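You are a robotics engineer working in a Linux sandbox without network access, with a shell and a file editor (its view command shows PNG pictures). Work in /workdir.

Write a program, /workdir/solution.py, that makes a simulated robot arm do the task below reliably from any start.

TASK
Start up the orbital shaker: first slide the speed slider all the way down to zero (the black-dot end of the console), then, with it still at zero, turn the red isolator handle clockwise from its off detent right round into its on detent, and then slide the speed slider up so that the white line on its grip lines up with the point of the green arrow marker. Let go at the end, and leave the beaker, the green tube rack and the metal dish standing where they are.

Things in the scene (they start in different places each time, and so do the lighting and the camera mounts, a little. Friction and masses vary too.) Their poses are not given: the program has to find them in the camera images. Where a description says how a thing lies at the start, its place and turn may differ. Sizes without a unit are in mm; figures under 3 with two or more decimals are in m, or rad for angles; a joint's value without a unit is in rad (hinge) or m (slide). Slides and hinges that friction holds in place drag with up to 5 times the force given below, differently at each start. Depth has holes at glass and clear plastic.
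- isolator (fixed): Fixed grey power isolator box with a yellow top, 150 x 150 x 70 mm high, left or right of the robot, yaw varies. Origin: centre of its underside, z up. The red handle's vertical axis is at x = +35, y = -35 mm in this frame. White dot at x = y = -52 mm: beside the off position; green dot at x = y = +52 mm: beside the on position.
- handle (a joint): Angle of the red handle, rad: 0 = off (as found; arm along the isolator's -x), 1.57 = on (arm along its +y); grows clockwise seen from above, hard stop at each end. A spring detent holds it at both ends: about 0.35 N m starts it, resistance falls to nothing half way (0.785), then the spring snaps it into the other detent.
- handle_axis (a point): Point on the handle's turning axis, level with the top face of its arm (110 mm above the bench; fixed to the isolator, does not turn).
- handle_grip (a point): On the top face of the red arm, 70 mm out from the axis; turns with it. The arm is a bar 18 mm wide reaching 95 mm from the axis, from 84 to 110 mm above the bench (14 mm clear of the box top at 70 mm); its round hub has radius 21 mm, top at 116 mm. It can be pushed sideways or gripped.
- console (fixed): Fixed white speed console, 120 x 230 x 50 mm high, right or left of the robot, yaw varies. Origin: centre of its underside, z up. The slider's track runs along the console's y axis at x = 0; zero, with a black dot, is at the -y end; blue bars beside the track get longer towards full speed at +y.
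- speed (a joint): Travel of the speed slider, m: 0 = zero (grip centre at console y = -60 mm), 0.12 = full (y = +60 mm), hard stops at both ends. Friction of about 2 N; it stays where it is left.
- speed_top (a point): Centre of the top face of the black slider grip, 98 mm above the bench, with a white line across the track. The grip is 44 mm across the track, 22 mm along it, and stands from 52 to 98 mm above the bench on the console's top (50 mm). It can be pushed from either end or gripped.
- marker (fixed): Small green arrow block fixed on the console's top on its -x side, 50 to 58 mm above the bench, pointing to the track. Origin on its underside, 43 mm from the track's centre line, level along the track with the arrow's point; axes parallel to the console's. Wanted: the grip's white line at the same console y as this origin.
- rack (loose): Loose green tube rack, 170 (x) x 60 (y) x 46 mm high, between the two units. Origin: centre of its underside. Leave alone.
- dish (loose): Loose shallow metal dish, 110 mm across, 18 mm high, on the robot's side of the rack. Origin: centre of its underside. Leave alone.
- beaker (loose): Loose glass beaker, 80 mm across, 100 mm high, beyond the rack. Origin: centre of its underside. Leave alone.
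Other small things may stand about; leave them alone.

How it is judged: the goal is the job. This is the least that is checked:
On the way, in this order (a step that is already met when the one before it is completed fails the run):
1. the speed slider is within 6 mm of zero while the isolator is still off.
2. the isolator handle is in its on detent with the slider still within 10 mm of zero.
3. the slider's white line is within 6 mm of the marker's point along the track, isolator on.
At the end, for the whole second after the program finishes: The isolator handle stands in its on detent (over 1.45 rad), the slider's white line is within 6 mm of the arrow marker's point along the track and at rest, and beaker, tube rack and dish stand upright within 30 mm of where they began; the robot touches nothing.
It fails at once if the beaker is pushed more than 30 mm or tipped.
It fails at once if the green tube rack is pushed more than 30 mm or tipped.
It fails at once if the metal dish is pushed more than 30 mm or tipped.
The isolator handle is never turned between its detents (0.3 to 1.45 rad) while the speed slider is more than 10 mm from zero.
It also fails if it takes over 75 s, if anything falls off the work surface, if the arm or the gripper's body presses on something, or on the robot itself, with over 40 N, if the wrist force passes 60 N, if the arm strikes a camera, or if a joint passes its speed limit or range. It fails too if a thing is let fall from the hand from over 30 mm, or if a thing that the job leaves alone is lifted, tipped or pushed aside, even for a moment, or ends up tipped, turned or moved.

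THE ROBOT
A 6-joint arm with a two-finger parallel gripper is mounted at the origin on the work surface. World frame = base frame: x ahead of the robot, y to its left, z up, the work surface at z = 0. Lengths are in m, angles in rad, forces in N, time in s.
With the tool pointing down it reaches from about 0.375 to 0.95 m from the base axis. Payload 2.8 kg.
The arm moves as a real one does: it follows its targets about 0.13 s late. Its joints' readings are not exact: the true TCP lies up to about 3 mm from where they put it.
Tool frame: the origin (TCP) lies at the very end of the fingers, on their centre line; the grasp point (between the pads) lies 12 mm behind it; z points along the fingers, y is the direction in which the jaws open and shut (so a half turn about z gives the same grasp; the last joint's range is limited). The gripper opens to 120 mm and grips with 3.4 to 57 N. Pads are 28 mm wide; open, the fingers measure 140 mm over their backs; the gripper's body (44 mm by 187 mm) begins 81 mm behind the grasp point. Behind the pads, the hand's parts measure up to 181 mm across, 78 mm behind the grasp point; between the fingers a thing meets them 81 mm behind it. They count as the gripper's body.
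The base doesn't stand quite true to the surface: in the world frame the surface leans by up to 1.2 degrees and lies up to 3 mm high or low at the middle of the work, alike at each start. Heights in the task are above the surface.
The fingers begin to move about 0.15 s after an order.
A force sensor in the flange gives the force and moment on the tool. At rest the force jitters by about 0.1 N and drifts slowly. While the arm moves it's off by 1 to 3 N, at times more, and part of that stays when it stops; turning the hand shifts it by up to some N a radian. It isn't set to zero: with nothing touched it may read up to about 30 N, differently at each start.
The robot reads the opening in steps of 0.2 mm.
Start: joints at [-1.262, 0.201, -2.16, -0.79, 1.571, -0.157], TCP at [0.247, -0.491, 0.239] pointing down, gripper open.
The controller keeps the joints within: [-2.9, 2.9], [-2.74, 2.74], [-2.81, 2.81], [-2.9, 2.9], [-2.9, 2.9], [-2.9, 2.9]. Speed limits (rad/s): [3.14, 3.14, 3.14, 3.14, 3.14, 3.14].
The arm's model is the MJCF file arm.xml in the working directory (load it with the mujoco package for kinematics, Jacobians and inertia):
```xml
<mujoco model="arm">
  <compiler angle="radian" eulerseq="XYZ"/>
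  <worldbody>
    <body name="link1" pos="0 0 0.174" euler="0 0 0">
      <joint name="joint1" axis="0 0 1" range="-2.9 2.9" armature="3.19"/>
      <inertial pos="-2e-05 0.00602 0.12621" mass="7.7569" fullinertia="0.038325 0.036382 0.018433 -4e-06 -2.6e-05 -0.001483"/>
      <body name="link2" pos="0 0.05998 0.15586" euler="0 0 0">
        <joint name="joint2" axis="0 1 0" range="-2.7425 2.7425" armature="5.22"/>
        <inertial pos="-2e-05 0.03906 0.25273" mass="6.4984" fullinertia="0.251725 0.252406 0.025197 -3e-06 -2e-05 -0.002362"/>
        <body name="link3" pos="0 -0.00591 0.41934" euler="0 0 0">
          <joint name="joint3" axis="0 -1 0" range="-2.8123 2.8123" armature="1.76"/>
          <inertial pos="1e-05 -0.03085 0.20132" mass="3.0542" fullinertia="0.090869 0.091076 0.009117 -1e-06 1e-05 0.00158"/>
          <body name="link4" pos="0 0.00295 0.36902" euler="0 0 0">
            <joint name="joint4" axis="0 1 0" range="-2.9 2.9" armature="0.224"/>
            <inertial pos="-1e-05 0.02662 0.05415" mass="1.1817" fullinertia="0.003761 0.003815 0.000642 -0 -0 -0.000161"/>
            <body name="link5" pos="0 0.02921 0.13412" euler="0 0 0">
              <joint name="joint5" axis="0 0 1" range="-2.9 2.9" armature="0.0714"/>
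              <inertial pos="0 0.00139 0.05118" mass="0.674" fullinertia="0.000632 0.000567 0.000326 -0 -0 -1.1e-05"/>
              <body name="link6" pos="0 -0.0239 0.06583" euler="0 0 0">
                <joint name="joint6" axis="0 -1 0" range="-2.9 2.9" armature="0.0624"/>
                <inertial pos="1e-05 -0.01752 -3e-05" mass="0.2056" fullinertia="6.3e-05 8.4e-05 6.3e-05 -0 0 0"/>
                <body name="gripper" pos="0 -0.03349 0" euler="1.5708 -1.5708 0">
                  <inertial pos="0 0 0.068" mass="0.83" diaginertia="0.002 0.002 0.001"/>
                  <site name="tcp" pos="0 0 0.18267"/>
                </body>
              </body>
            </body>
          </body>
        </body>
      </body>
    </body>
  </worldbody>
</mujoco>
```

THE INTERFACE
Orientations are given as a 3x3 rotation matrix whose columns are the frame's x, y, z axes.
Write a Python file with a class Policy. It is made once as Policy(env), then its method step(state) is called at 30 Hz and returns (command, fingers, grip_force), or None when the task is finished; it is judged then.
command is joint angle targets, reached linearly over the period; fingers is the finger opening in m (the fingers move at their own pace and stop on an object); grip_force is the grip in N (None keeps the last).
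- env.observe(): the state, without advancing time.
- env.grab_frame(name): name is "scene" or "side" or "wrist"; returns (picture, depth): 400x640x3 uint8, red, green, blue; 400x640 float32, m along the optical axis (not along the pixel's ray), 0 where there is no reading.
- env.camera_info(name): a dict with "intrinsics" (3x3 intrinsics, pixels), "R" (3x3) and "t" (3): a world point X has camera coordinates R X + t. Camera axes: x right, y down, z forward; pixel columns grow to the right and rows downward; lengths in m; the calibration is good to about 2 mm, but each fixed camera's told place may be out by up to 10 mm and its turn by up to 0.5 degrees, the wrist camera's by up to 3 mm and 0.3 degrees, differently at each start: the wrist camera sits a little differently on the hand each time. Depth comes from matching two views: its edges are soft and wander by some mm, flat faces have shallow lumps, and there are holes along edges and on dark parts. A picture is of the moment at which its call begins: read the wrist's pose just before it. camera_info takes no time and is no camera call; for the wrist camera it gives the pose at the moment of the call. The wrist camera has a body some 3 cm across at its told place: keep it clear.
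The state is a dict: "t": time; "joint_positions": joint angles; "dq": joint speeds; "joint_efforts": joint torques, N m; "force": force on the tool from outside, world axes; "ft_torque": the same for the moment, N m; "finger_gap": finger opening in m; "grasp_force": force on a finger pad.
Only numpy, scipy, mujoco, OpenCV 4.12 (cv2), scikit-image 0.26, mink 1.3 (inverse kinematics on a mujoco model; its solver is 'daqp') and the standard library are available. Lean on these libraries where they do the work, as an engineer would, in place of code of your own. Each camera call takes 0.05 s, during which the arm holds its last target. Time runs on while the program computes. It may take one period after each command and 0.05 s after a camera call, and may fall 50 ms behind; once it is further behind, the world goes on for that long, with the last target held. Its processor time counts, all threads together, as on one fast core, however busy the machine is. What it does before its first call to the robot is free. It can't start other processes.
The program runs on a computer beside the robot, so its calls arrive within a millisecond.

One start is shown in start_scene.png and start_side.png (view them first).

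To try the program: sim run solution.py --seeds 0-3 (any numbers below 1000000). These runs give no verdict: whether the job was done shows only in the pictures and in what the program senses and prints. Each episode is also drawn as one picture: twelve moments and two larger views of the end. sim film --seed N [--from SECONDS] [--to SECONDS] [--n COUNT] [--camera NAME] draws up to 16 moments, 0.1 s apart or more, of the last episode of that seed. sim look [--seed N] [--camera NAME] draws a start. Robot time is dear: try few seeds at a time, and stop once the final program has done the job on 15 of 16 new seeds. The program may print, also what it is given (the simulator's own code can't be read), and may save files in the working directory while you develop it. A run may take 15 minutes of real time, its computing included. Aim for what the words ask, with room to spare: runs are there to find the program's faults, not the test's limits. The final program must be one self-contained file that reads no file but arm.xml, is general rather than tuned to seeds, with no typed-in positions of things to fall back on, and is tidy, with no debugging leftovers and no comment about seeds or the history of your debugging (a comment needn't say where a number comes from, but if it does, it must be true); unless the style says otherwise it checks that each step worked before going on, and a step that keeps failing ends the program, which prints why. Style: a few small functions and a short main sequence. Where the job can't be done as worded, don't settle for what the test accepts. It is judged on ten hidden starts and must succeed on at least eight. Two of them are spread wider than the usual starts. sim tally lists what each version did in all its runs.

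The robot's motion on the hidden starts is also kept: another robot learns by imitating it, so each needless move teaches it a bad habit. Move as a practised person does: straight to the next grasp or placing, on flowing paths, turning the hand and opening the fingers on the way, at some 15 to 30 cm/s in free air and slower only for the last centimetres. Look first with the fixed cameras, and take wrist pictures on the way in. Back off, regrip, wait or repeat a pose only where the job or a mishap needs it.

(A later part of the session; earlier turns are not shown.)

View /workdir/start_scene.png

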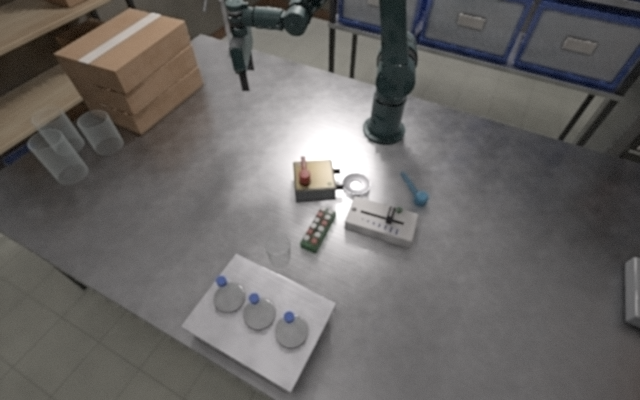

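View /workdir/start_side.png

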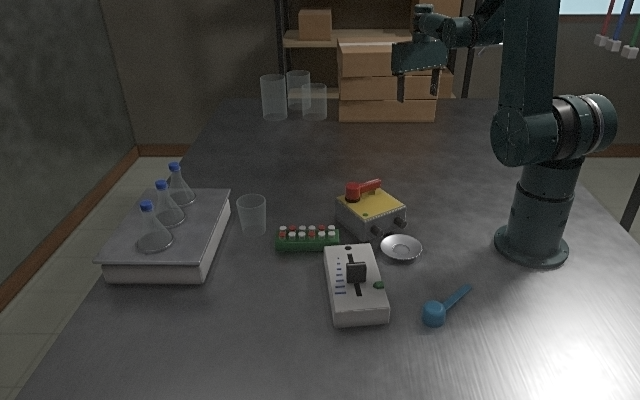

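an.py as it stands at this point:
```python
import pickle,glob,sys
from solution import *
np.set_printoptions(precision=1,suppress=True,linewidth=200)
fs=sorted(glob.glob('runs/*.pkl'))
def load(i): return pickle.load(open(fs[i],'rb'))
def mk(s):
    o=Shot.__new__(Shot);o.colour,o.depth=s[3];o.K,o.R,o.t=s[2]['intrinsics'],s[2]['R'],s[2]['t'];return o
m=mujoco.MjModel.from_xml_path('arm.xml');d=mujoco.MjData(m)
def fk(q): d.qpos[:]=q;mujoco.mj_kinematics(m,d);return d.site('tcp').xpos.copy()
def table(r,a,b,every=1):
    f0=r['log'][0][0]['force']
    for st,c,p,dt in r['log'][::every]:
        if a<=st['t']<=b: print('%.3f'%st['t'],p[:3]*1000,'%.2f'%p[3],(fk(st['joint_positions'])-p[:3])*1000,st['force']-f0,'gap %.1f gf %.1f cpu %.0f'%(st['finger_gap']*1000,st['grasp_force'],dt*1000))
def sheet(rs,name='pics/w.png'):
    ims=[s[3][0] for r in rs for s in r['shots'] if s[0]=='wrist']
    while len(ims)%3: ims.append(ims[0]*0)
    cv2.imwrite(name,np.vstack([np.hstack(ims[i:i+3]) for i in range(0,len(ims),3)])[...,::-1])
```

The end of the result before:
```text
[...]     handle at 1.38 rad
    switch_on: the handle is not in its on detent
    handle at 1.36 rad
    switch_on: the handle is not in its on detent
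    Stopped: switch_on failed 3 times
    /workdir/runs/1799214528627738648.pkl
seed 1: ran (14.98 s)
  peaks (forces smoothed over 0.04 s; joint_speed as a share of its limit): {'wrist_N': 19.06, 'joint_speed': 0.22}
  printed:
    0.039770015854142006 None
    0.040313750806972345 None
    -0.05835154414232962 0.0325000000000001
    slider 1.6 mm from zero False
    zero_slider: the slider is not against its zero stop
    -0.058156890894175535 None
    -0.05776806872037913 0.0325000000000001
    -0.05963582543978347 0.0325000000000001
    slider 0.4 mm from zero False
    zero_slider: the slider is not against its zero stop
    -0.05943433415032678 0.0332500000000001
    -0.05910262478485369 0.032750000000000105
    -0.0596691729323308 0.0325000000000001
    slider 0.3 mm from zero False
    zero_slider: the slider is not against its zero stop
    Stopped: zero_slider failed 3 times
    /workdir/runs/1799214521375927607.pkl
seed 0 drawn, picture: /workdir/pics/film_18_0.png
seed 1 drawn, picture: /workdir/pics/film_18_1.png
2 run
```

```bash
cd /workdir; python -c "
from an import *
r=load(3);table(r,3.1,4.9);print([(s[0],round(s[1]['t'],2)) for s in r['shots']]);table(r,10,13)
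print();r1=load(2);print([(s[0],round(s[1]['t'],2)) for s in r1['shots']]);table(r1,5.5,7.5,2)
r['shots']=r['shots'][3:4]+r['shots'][8:13];sheet([r])"
```

View /workdir/pics/w.png

```text
3.117 [ 621.6 -206.3   74.5] 0.23 [-0.9  0.4  0.3] [-7.9 -4.2 -0.9] gap 52.1 gf 0.0 cpu 0
3.150 [ 621.6 -206.3   74.5] 0.23 [-0.8  0.4 -0.3] [-8.2 -4.4 -1.1] gap 52.1 gf 0.0 cpu 0
3.183 [ 621.6 -206.3   74.5] 0.23 [-0.6  0.3 -0.3] [-8.3 -4.5 -0.5] gap 52.1 gf 0.0 cpu 2
3.217 [ 621.6 -206.3   74.5] 0.23 [-0.2  0.1  0. ] [-8.3 -4.4  0.3] gap 50.9 gf 0.0 cpu 1
3.250 [ 621.6 -206.3   74.5] 0.23 [ 0.3 -0.1  0.5] [-8.  -4.3  0.4] gap 45.9 gf 0.0 cpu 0
3.283 [ 621.6 -206.3   74.5] 0.23 [ 0.6 -0.3  0.7] [-8.3 -4.1  0.4] gap 38.5 gf 0.0 cpu 1
3.317 [ 621.6 -206.3   74.5] 0.23 [ 0.6 -0.3  0.7] [-8.3 -4.3  0.1] gap 30.1 gf 0.0 cpu 0
3.350 [ 621.8 -206.9   74.5] 0.23 [0.4 0.7 0.6] [-8.9 -0.2  4. ] gap 22.0 gf 12.6 cpu 15
3.433 [ 622.1 -208.2   74.5] 0.23 [0.1 1.9 0.6] [-9.2 -3.6  0.6] gap 22.0 gf 10.0 cpu 0
3.467 [ 622.5 -210.2   74.5] 0.23 [-0.4  3.9  0.7] [-9.9 -3.1  1.2] gap 22.0 gf 10.0 cpu 0
3.500 [ 623.1 -212.8   74.5] 0.23 [-1.   6.5  0.7] [-9.7 -3.3  1.3] gap 22.0 gf 10.0 cpu 1
3.533 [ 623.9 -216.    74.4] 0.23 [-1.7  9.7  0.7] [-12.4  -1.7   3. ] gap 22.0 gf 10.0 cpu 0
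3.567 [ 624.8 -219.9   74.4] 0.23 [-2.4 13.3  0.7] [-17.2  -1.1   6.6] gap 22.0 gf 10.0 cpu 0
3.600 [ 625.7 -223.8   74.3] 0.23 [-3.  16.3  0.7] [-21.8  -1.1   8.5] gap 22.0 gf 10.1 cpu 1
3.633 [ 626.6 -227.7   74.3] 0.23 [-3.4 18.4  0.8] [-24.   -1.3   9.1] gap 22.0 gf 10.1 cpu 0
3.667 [ 627.5 -231.6   74.2] 0.23 [-3.7 19.5  0.8] [-23.5  -1.4   9.5] gap 22.2 gf 10.1 cpu 0
3.700 [ 628.3 -235.1   74.2] 0.23 [-3.7 19.7  0.8] [-23.3  -1.7  10. ] gap 22.2 gf 10.1 cpu 0
3.733 [ 629.  -238.1   74.2] 0.23 [-3.5 19.   0.8] [-23.4  -1.4   9.6] gap 22.2 gf 10.1 cpu 0
3.767 [ 629.6 -240.5   74.1] 0.23 [-3.2 17.7  0.8] [-23.3  -2.3  10.3] gap 22.2 gf 10.1 cpu 0
3.800 [ 630.  -242.4   74.1] 0.23 [-2.7 15.8  0.8] [-23.   -2.3  10. ] gap 22.2 gf 10.1 cpu 0
3.833 [ 630.3 -243.8   74.1] 0.23 [-2.2 13.5  0.8] [-22.7  -2.4   9.8] gap 22.2 gf 10.1 cpu 0
3.867 [ 630.3 -243.8   74.1] 0.23 [-1.4 10.4  0.8] [-22.4  -2.1   8.8] gap 22.2 gf 10.1 cpu 2
3.900 [ 630.5 -244.5   74.1] 0.23 [-0.9  8.3  0.8] [-22.2  -2.7   8.6] gap 22.2 gf 10.1 cpu 0
3.933 [ 630.6 -245.1   74.1] 0.23 [-0.6  6.7  0.7] [-22.7  -2.1   8.2] gap 22.2 gf 10.1 cpu 0
3.967 [ 630.8 -245.8   74.1] 0.23 [-0.4  5.8  0.7] [-22.   -2.6   8.5] gap 22.2 gf 10.1 cpu 0
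4.000 [ 630.9 -246.4   74.1] 0.23 [-0.3  5.5  0.7] [-22.7  -1.8   9. ] gap 22.2 gf 10.1 cpu 1
4.033 [ 631.1 -247.1   74.1] 0.23 [-0.2  5.4  0.7] [-22.8  -1.7   9.7] gap 22.2 gf 10.1 cpu 0
4.067 [ 631.2 -247.7   74.1] 0.23 [-0.2  5.4  0.7] [-22.5  -1.8  10. ] gap 22.2 gf 10.1 cpu 0
4.100 [ 631.4 -248.4   74. ] 0.23 [-0.2  5.4  0.7] [-22.3  -2.3   9.3] gap 22.2 gf 10.1 cpu 1
4.133 [ 631.5 -249.    74. ] 0.23 [-0.2  5.4  0.7] [-22.1  -3.    9.5] gap 22.2 gf 10.1 cpu 0
4.167 [ 631.7 -249.7   74. ] 0.23 [-0.2  5.4  0.7] [-22.7  -2.2   9.3] gap 22.2 gf 10.1 cpu 0
4.200 [ 631.8 -250.3   74. ] 0.23 [-0.2  5.4  0.7] [-22.4  -2.    9.7] gap 22.2 gf 10.1 cpu 0
4.233 [ 632. -251.   74.] 0.23 [-0.2  5.4  0.7] [-22.1  -2.5   9.4] gap 22.2 gf 10.1 cpu 0
4.267 [ 632.1 -251.6   74. ] 0.23 [-0.2  5.4  0.8] [-22.2  -2.4   9.4] gap 22.2 gf 10.1 cpu 0
4.300 [ 632.3 -252.3   74. ] 0.23 [-0.2  5.4  0.8] [-22.2  -2.2   9.3] gap 22.2 gf 10.1 cpu 0
4.333 [ 632.4 -252.9   74. ] 0.23 [-0.2  5.6  0.7] [-24.7  -0.   11.7] gap 22.2 gf 10.1 cpu 2
4.367 [ 632.6 -253.6   74. ] 0.23 [-0.2  6.2  0.7] [-25.9   1.8  12.3] gap 22.2 gf 10.0 cpu 0
4.400 [ 632.7 -254.2   74. ] 0.23 [-0.2  6.9  0.5] [-25.6   2.6  12.3] gap 22.2 gf 10.0 cpu 0
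4.433 [ 632.9 -254.9   74. ] 0.23 [-0.   7.6  0.4] [-25.    4.4  12.7] gap 22.2 gf 10.0 cpu 0
4.467 [ 633.  -255.5   74. ] 0.23 [0.  8.3 0.2] [-24.9   5.6  12.6] gap 22.2 gf 10.0 cpu 0
4.500 [ 633.  -255.5   74. ] 0.23 [0.3 8.4 0.1] [-24.4   6.4  13. ] gap 22.2 gf 10.0 cpu 0
4.533 [ 633.6 -247.1   73.8] 0.24 [0. 0. 0.] [-24.4   7.8  12.9] gap 22.0 gf 10.0 cpu 1
4.567 [ 633.6 -247.1   73.8] 0.24 [ 0.2  0.  -0.2] [-24.1   8.8  13. ] gap 22.0 gf 10.0 cpu 1
4.600 [ 633.6 -247.1   73.8] 0.24 [ 0.4  0.1 -0.3] [-23.7   9.1  13.1] gap 22.0 gf 10.0 cpu 0
4.633 [ 633.6 -247.1   73.8] 0.24 [ 0.3  0.1 -0.2] [-22.6   7.7  10.5] gap 22.0 gf 10.0 cpu 0
4.667 [ 633.6 -247.1   73.8] 0.24 [ 0.4  0.1 -0.3] [-23.3   5.8  10.8] gap 22.0 gf 10.0 cpu 0
4.700 [ 633.6 -247.1   73.8] 0.24 [ 0.7 -0.2 -0.1] [-12.   -2.   -1.2] gap 23.1 gf 0.7 cpu 1
4.733 [ 633.6 -247.1   73.8] 0.24 [ 2.2 -0.9  0.6] [-5.8 -4.1 -0.9] gap 28.2 gf 0.0 cpu 1
4.767 [ 633.6 -247.1   73.8] 0.24 [ 1.8 -1.5  1.3] [-9.8 -5.1  0.1] gap 35.7 gf 0.0 cpu 17
4.850 [ 633.6 -247.1   74.5] 0.24 [ 1.4 -0.5 -0.3] [-8.6 -4.3 -1.1] gap 49.1 gf 0.0 cpu 1
4.883 [ 633.6 -247.1   75.8] 0.24 [ 1.3 -0.7 -1.8] [-8.9 -3.9 -0.9] gap 50.6 gf 0.0 cpu 0
[('scene', 0.0), ('side', 0.05), ('wrist', 2.0), ('wrist', 3.35), ('wrist', 4.77), ('wrist', 5.58), ('wrist', 6.87), ('wrist', 7.52), ('wrist', 9.93), ('wrist', 13.02), ('wrist', 13.83), ('wrist', 15.65), ('wrist', 16.47), ('wrist', 18.38)]
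10.017 [521.3 230.2 201.5] 0.02 [  0.2 -14.5   8.3] [-8.8 -0.7 -1.4] gap 52.1 gf 0.0 cpu 1
10.050 [520.2 234.6 198.8] 0.02 [  0.7 -16.8  10. ] [-8.  -2.3 -0.7] gap 52.1 gf 0.0 cpu 1
10.083 [519.3 238.8 195.6] 0.01 [  2.  -18.7  12.5] [-6.7 -3.4  0.6] gap 52.1 gf 0.0 cpu 0
10.117 [518.4 242.7 192.1] 0.01 [  2.7 -19.2  14.6] [-6.1 -3.7  0. ] gap 52.1 gf 0.0 cpu 1
10.150 [517.5 246.3 188.3] 0.01 [  2.8 -18.7  16.1] [-7.2 -2.3  0.1] gap 52.1 gf 0.0 cpu 0
10.183 [516.8 249.6 184.2] 0.01 [  2.8 -18.   17.2] [-7.5 -2.3  0.2] gap 52.1 gf 0.0 cpu 0
10.217 [516.1 252.6 179.8] 0.01 [  2.7 -16.8  18.3] [-8.  -2.8  0.2] gap 52.1 gf 0.0 cpu 0
10.250 [515.5 255.2 175.2] 0.01 [  2.5 -15.3  19.2] [-8.5 -2.5  0.5] gap 52.1 gf 0.0 cpu 0
10.283 [515.  257.4 170.3] 0.00 [  2.3 -13.6  20.1] [-7.7 -2.8  0.1] gap 52.1 gf 0.0 cpu 0
10.317 [514.6 259.2 165.3] 0.00 [  2.1 -11.9  21. ] [-7.7 -3.2 -0.1] gap 52.1 gf 0.0 cpu 0
10.350 [514.3 260.8 160.3] 0.00 [  2.2 -10.2  21.9] [-7.6 -3.5 -0.5] gap 52.1 gf 0.0 cpu 0
10.383 [514.  262.  155.1] 0.00 [ 2.4 -8.4 23.1] [-7.8 -2.6 -0.4] gap 52.1 gf 0.0 cpu 0
10.417 [513.8 263.  149.8] 0.00 [ 2.9 -6.7 24.2] [-7.6 -2.3  0.7] gap 52.1 gf 0.0 cpu 0
10.450 [513.6 263.8 144.6] 0.00 [ 3.4 -5.2 25.2] [-7.7 -1.8 -0.2] gap 52.1 gf 0.0 cpu 0
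10.483 [513.5 264.4 139.3] 0.00 [ 4.  -3.8 26. ] [-7.  -2.5  0.4] gap 52.1 gf 0.0 cpu 1
10.517 [513.4 264.9 134. ] 0.00 [ 4.5 -2.6 26.7] [-7.  -2.7  0.4] gap 52.1 gf 0.0 cpu 0
10.550 [513.3 265.3 128.7] 0.00 [ 4.5 -1.8 27. ] [-6.8 -2.5  0.9] gap 52.1 gf 0.0 cpu 1
10.583 [513.2 265.7 123.3] -0.00 [ 4.3 -1.2 26.8] [-7.4 -2.6  0.6] gap 52.1 gf 0.0 cpu 2
10.617 [513.2 265.9 118. ] -0.00 [ 4.  -0.7 26.7] [-7.3 -3.1  0. ] gap 52.1 gf 0.0 cpu 1
10.650 [513.1 266.  112.8] -0.00 [ 3.9 -0.3 26.5] [-7.  -3.   0.6] gap 52.1 gf 0.0 cpu 1
10.683 [513.1 266.1 108.1] -0.00 [ 3.8  0.2 25.8] [-6.7 -2.7  1. ] gap 52.1 gf 0.0 cpu 1
10.717 [513.1 266.1 103.9] -0.00 [ 3.8  0.5 24.7] [-7.3 -3.   1.4] gap 52.1 gf 0.0 cpu 0
10.750 [513.1 266.2 100.3] -0.00 [ 3.8  0.8 23. ] [-7.7 -3.4  0.6] gap 52.1 gf 0.0 cpu 0
10.783 [513.1 266.2  97.2] -0.00 [ 3.7  0.9 20.8] [-7.9 -3.3  0. ] gap 52.1 gf 0.0 cpu 0
10.817 [513.1 266.2  94.6] -0.00 [ 3.5  0.9 18.3] [-7.7 -3.6 -0.3] gap 52.1 gf 0.0 cpu 1
10.850 [513.1 266.2  92.6] -0.00 [ 3.3  0.9 15.6] [-7.7 -3.  -1. ] gap 52.1 gf 0.0 cpu 2
10.883 [513.1 266.2  91.2] -0.00 [ 3.2  0.9 13. ] [-7.2 -2.8  0.1] gap 52.1 gf 0.0 cpu 0
10.917 [513.1 266.2  90.6] -0.00 [ 3.1  0.9 10.1] [-6.7 -2.8 -0.7] gap 52.1 gf 0.0 cpu 1
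10.950 [513.1 266.2  90.6] -0.00 [2.9 0.9 7.1] [-6.5 -2.9 -0.5] gap 52.1 gf 0.0 cpu 0
10.983 [513.1 266.2  90.6] -0.00 [2.6 0.7 4.7] [-6.9 -2.9 -0.5] gap 52.1 gf 0.0 cpu 0
11.017 [513.1 266.2  90.6] -0.00 [2.  0.6 2.7] [-7.1 -3.  -0.6] gap 52.1 gf 0.0 cpu 0
11.050 [513.1 266.2  90.6] -0.00 [1.5 0.4 1.5] [-7.  -2.7 -0.6] gap 52.1 gf 0.0 cpu 0
11.083 [513.1 266.2  90.6] -0.00 [1.4 0.3 1. ] [-7.5 -3.1 -0.9] gap 52.1 gf 0.0 cpu 0
11.117 [513.1 266.2  90.6] -0.00 [1.4 0.4 1. ] [-7.8 -3.  -0.4] gap 50.9 gf 0.0 cpu 0
11.150 [513.1 266.2  90.6] -0.00 [1.5 0.4 1.1] [-7.6 -2.7 -0.3] gap 45.9 gf 0.0 cpu 0
11.183 [513.1 266.2  90.6] -0.00 [1.6 0.4 1.2] [-7.4 -2.7 -0.2] gap 38.5 gf 0.0 cpu 0
11.217 [513.1 266.2  90.6] -0.00 [1.4 0.4 1.1] [-7.8 -2.4 -0.7] gap 30.1 gf 0.0 cpu 1
11.250 [513.1 266.2  90.6] -0.00 [1.2 0.3 1. ] [-7.6 -2.8 -0.2] gap 21.1 gf 0.0 cpu 0
11.283 [513.1 266.5  90.6] -0.01 [1.1 0.2 0.9] [-6.8 -2.  -0.9] gap 18.0 gf 10.0 cpu 1
11.317 [513.1 267.2  90.7] -0.01 [ 1.1 -0.4  1. ] [-5.  -1.5 -3.2] gap 18.0 gf 10.0 cpu 1
11.350 [513.1 268.2  90.7] -0.03 [ 1.  -1.4  0.9] [-5.5 -1.2 -1.9] gap 18.0 gf 10.0 cpu 1
11.383 [513.2 269.5  90.7] -0.05 [ 1.  -2.8  0.9] [-5.4 -1.7 -2.1] gap 18.2 gf 10.0 cpu 0
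11.417 [513.3 271.2  90.7] -0.07 [ 0.9 -4.5  0.9] [-3.7 -2.9 -3. ] gap 18.2 gf 10.1 cpu 0
11.450 [513.4 273.2  90.8] -0.10 [ 0.6 -6.4  0.8] [-3.9 -4.1 -1.7] gap 18.4 gf 10.2 cpu 0
11.483 [513.7 275.5  90.8] -0.13 [ 0.3 -8.3  0.8] [-3.6 -4.1 -0.2] gap 18.6 gf 10.3 cpu 0
11.517 [514.1 278.2  90.8] -0.17 [ -0.2 -10.2   0.7] [-1.  -4.1 -0.3] gap 18.8 gf 10.3 cpu 0
11.550 [514.7 281.2  90.9] -0.22 [ -0.9 -12.4   0.7] [-0.1 -4.6  0.7] gap 19.0 gf 10.3 cpu 0
11.583 [515.4 284.1  90.9] -0.26 [ -1.6 -13.9   0.6] [-1.4 -5.2  0.7] gap 19.2 gf 10.4 cpu 0
11.617 [516.3 287.   91. ] -0.30 [ -2.2 -14.6   0.6] [-2.7 -5.6  0.4] gap 19.2 gf 10.4 cpu 0
11.650 [517.2 289.9  91.1] -0.35 [ -3.  -15.    0.5] [-2.4 -5.4  2. ] gap 19.2 gf 10.4 cpu 0
11.683 [518.3 292.7  91.1] -0.39 [ -3.7 -15.1   0.5] [-3.3 -5.8  2.8] gap 19.2 gf 10.3 cpu 0
11.717 [519.5 295.5  91.2] -0.43 [ -4.4 -15.1   0.4] [-4.3 -5.8  3.3] gap 19.2 gf 10.3 cpu 0
11.750 [520.8 298.2  91.2] -0.48 [ -5.1 -14.9   0.4] [-4.5 -6.   3.5] gap 19.0 gf 10.2 cpu 0
11.783 [522.3 300.8  91.3] -0.52 [ -5.7 -14.6   0.3] [-4.4 -5.7  4.2] gap 19.0 gf 10.2 cpu 1
11.817 [523.8 303.4  91.4] -0.56 [ -6.4 -14.3   0.3] [-5.9 -5.2  4.5] gap 19.0 gf 10.1 cpu 1
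11.850 [525.5 306.   91.4] -0.60 [ -7.  -14.    0.3] [-5.9 -5.1  5.2] gap 19.0 gf 10.1 cpu 1
11.883 [527.3 308.4  91.5] -0.65 [ -7.6 -13.6   0.2] [-5.8 -5.1  4.5] gap 19.0 gf 10.0 cpu 0
11.917 [529.1 310.8  91.6] -0.69 [ -8.2 -13.2   0.2] [-4.5 -4.1  5.8] gap 19.0 gf 10.0 cpu 0
11.950 [531.1 313.1  91.6] -0.73 [ -8.8 -12.8   0.2] [-4.  -4.2  4.7] gap 18.8 gf 9.9 cpu 1
11.983 [533.2 315.3  91.7] -0.78 [ -9.3 -12.4   0.1] [-4.8 -3.6  5.6] gap 18.8 gf 9.9 cpu 1
12.017 [535.4 317.4  91.8] -0.82 [ -9.8 -11.9   0.1] [-5.2 -3.9  4.7] gap 18.8 gf 9.9 cpu 0
12.050 [537.6 319.4  91.8] -0.86 [-10.3 -11.4   0.1] [-5.  -2.4  4.6] gap 18.8 gf 9.8 cpu 2
12.083 [540.  321.3  91.9] -0.91 [-10.8 -10.9   0.1] [-4.3 -2.2  5.4] gap 18.8 gf 9.8 cpu 0
12.117 [542.4 323.1  92. ] -0.95 [-11.2 -10.3   0. ] [-3.8 -2.3  5.4] gap 18.8 gf 9.8 cpu 0
12.150 [544.9 324.8  92. ] -0.99 [-11.6  -9.8   0. ] [-2.6 -1.7  4.5] gap 18.6 gf 9.7 cpu 0
12.183 [547.4 326.4  92.1] -1.04 [-12.   -9.2   0. ] [-2.9 -1.2  5.3] gap 18.6 gf 9.7 cpu 1
12.217 [550.1 327.9  92.2] -1.08 [-12.3  -8.7  -0. ] [-3.  -1.4  5.2] gap 18.6 gf 9.7 cpu 0
12.250 [552.8 329.2  92.2] -1.12 [-12.6  -8.1  -0. ] [-2.3  0.3  4.2] gap 18.6 gf 9.7 cpu 0
12.283 [555.5 330.5  92.3] -1.17 [-12.9  -7.5  -0. ] [-1.5 -0.3  3.9] gap 18.6 gf 9.7 cpu 0
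12.317 [558.3 331.6  92.4] -1.21 [-13.2  -6.9  -0. ] [-0.9  0.2  3.7] gap 18.4 gf 9.7 cpu 0
12.350 [561.2 332.6  92.4] -1.25 [-13.4  -6.3  -0. ] [-0.1  0.7  3.2] gap 18.4 gf 9.8 cpu 0
12.383 [564.1 333.5  92.5] -1.30 [-13.7  -5.7  -0. ] [-0.4  0.9  2.4] gap 18.4 gf 9.8 cpu 0
12.417 [566.8 334.2  92.5] -1.34 [-13.6  -5.   -0.1] [-0.7  1.5  3.3] gap 18.4 gf 9.8 cpu 0
12.450 [569.3 334.8  92.6] -1.37 [-13.3  -4.3  -0. ] [-0.2  0.7  3.8] gap 18.4 gf 9.8 cpu 0
12.483 [571.5 335.2  92.6] -1.41 [-12.7  -3.6  -0. ] [1.7 1.6 2.9] gap 18.4 gf 9.8 cpu 0
12.517 [573.5 335.5  92.7] -1.43 [-11.9  -2.9  -0. ] [2.4 1.2 1.9] gap 18.2 gf 9.8 cpu 0
12.550 [575.2 335.7  92.7] -1.46 [-10.9  -2.3  -0. ] [3.5 0.2 2.9] gap 18.2 gf 9.8 cpu 1
12.583 [576.7 335.9  92.7] -1.48 [-9.8 -1.8  0. ] [ 4.8 -1.   1.5] gap 18.2 gf 9.9 cpu 0
12.617 [577.9 336.   92.7] -1.50 [-8.7 -1.4  0. ] [ 4.9 -2.4  2.4] gap 18.2 gf 9.9 cpu 0
12.650 [578.8 336.   92.8] -1.51 [-7.5 -1.1  0. ] [ 6.5 -3.5  1.9] gap 18.2 gf 9.9 cpu 0
12.683 [579.4 336.1  92.8] -1.52 [-6.3 -0.8  0. ] [ 6.5 -5.4  1.7] gap 18.2 gf 9.9 cpu 0
12.717 [579.5 336.1  92.8] -1.52 [-4.9 -0.6  0. ] [ 7.1 -5.7  0.9] gap 18.0 gf 9.9 cpu 0
12.750 [579.5 336.1  92.8] -1.52 [-3.6 -0.5  0.1] [ 7.1 -6.4  2.3] gap 18.0 gf 9.9 cpu 1
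12.783 [579.5 336.1  92.8] -1.52 [-2.6 -0.4  0.1] [ 8.  -6.7  1.8] gap 18.0 gf 9.9 cpu 0
12.817 [579.5 336.1  92.8] -1.52 [-1.9 -0.3  0.1] [ 8.  -7.   1.4] gap 18.0 gf 9.9 cpu 0
12.850 [579.5 336.1  92.8] -1.52 [-1.4 -0.3  0.1] [ 7.9 -6.8  1.8] gap 18.0 gf 9.9 cpu 0
12.883 [579.5 336.1  92.8] -1.52 [-1.2 -0.3  0.1] [ 8.4 -6.6  1.7] gap 18.0 gf 9.9 cpu 0
12.917 [579.5 336.1  92.8] -1.52 [-1.6  0.5 -0. ] [ 6.  -3.3  0.4] gap 19.2 gf 2.0 cpu 1
12.950 [579.5 336.1  92.8] -1.52 [-2.7  1.3 -0.6] [ 4.3 -2.8  1.4] gap 24.3 gf 1.0 cpu 1
12.983 [579.5 336.1  92.8] -1.52 [-3.8  2.  -1.3] [ 2.8 -0.7  0.5] gap 31.6 gf 0.5 cpu 1

[('scene', 0.0), ('side', 0.05), ('wrist', 3.6), ('wrist', 4.85), ('wrist', 6.7), ('wrist', 7.48), ('wrist', 8.77), ('wrist', 9.68), ('wrist', 10.47), ('wrist', 11.75), ('wrist', 12.63)]
5.533 [568.6 327.7  78.4] -0.09 [ 2.9 25.7  0.9] [ 5.  12.1  1.3] gap 22.0 gf 10.0 cpu 0
5.600 [567.9 319.8  78.3] -0.09 [ 2.9 25.7  0.9] [ 3.6 12.7  0.8] gap 22.0 gf 10.0 cpu 0
5.667 [567.2 311.8  78.2] -0.09 [ 2.9 25.8  0.9] [ 3.8 11.6  1.3] gap 22.0 gf 10.0 cpu 0
5.733 [566.6 305.5  78.1] -0.09 [ 2.8 24.2  0.9] [ 3.1 12.8  2. ] gap 22.0 gf 10.0 cpu 1
5.800 [566.3 301.4  78. ] -0.09 [ 2.4 20.6  0.9] [ 2.9 11.7  2. ] gap 22.0 gf 10.0 cpu 0
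5.867 [566.1 299.9  78. ] -0.09 [ 2.  15.6  0.8] [ 2.3 11.6  3. ] gap 22.0 gf 10.0 cpu 1
5.933 [566.  298.5  78. ] -0.09 [ 1.7 12.3  0.8] [ 1.5 11.3  3.4] gap 22.0 gf 10.0 cpu 0
6.000 [565.9 297.2  78. ] -0.09 [ 1.6 11.2  0.8] [ 0.8 10.9  3.4] gap 22.0 gf 10.0 cpu 0
6.067 [565.7 295.9  77.9] -0.09 [ 1.6 10.9  0.8] [ 2.1 11.5  3.3] gap 22.0 gf 10.0 cpu 0
6.133 [565.6 294.5  77.9] -0.09 [ 1.6 10.9  0.8] [ 1.9 11.9  2.9] gap 22.0 gf 10.0 cpu 1
6.200 [565.5 293.2  77.9] -0.09 [ 1.6 10.9  0.8] [ 1.2 12.1  3.3] gap 22.0 gf 10.0 cpu 1
6.267 [565.4 291.9  77.9] -0.09 [ 1.6 11.   0.8] [ 1.2 11.8  3.3] gap 22.0 gf 10.0 cpu 0
6.333 [565.3 290.6  77.9] -0.09 [ 1.6 11.   0.8] [ 1.1 12.   3. ] gap 22.0 gf 10.0 cpu 1
6.400 [565.1 289.2  77.9] -0.09 [ 1.6 11.   0.8] [ 1.2 11.8  3.7] gap 22.0 gf 10.0 cpu 4
6.467 [566.6 298.9  78.7] -0.08 [0. 0. 0.] [ 1.6 11.7  3.1] gap 22.0 gf 10.0 cpu 0
6.533 [566.6 298.9  78.7] -0.08 [-0.1 -1.1 -0. ] [ 0.3 10.6  4.4] gap 22.0 gf 10.0 cpu 0
6.600 [566.6 298.9  78.7] -0.08 [-0. -1. -0.] [-2.6  5.5  5.1] gap 22.0 gf 10.0 cpu 0
6.667 [566.6 298.9  78.7] -0.08 [ 0.6 -0.6 -0.2] [2.  5.8 0.4] gap 28.2 gf 0.0 cpu 0
6.783 [566.6 298.9  79.3] -0.08 [ 0.8 -0.5 -0.7] [1.9 4.6 0. ] gap 49.1 gf 0.0 cpu 1
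6.850 [566.6 298.9  82.7] -0.08 [ 0.3 -0.6 -4.4] [ 2.1  5.1 -0.2] gap 51.3 gf 0.0 cpu 0
6.917 [566.6 298.9  88.7] -0.08 [ -0.2  -0.6 -10.8] [ 2.1  5.1 -0.3] gap 51.9 gf 0.0 cpu 0
6.983 [566.6 298.9  97.3] -0.08 [ -1.7  -1.1 -18.5] [ 1.6  4.2 -1.6] gap 51.9 gf 0.0 cpu 0
7.050 [566.6 298.9 108.7] -0.08 [ -1.2  -0.7 -23.7] [ 2.8  4.6 -1.3] gap 52.1 gf 0.0 cpu 0
7.117 [566.6 298.9 122.7] -0.08 [ -1.   -0.7 -28.8] [ 1.4  5.6 -0.1] gap 52.1 gf 0.0 cpu 0
7.183 [566.6 298.9 139.3] -0.08 [ -0.9  -0.5 -34.4] [ 1.2  5.  -1.6] gap 52.1 gf 0.0 cpu 1
7.250 [566.6 298.9 157.6] -0.08 [ -0.7  -0.4 -39.1] [ 1.7  4.3 -1.1] gap 52.1 gf 0.0 cpu 0
7.317 [566.6 299.  173.9] -0.08 [ -0.8  -0.5 -39.5] [ 1.5  3.6 -0.7] gap 52.1 gf 0.0 cpu 1
7.383 [566.6 299.  188.2] -0.08 [ -0.2  -0.2 -35.7] [ 1.1  4.2 -0.1] gap 52.1 gf 0.0 cpu 0
7.450 [566.5 299.1 200. ] -0.09 [  0.6  -0.  -30.1] [2.6 4.7 1.5] gap 52.1 gf 0.0 cpu 0
```

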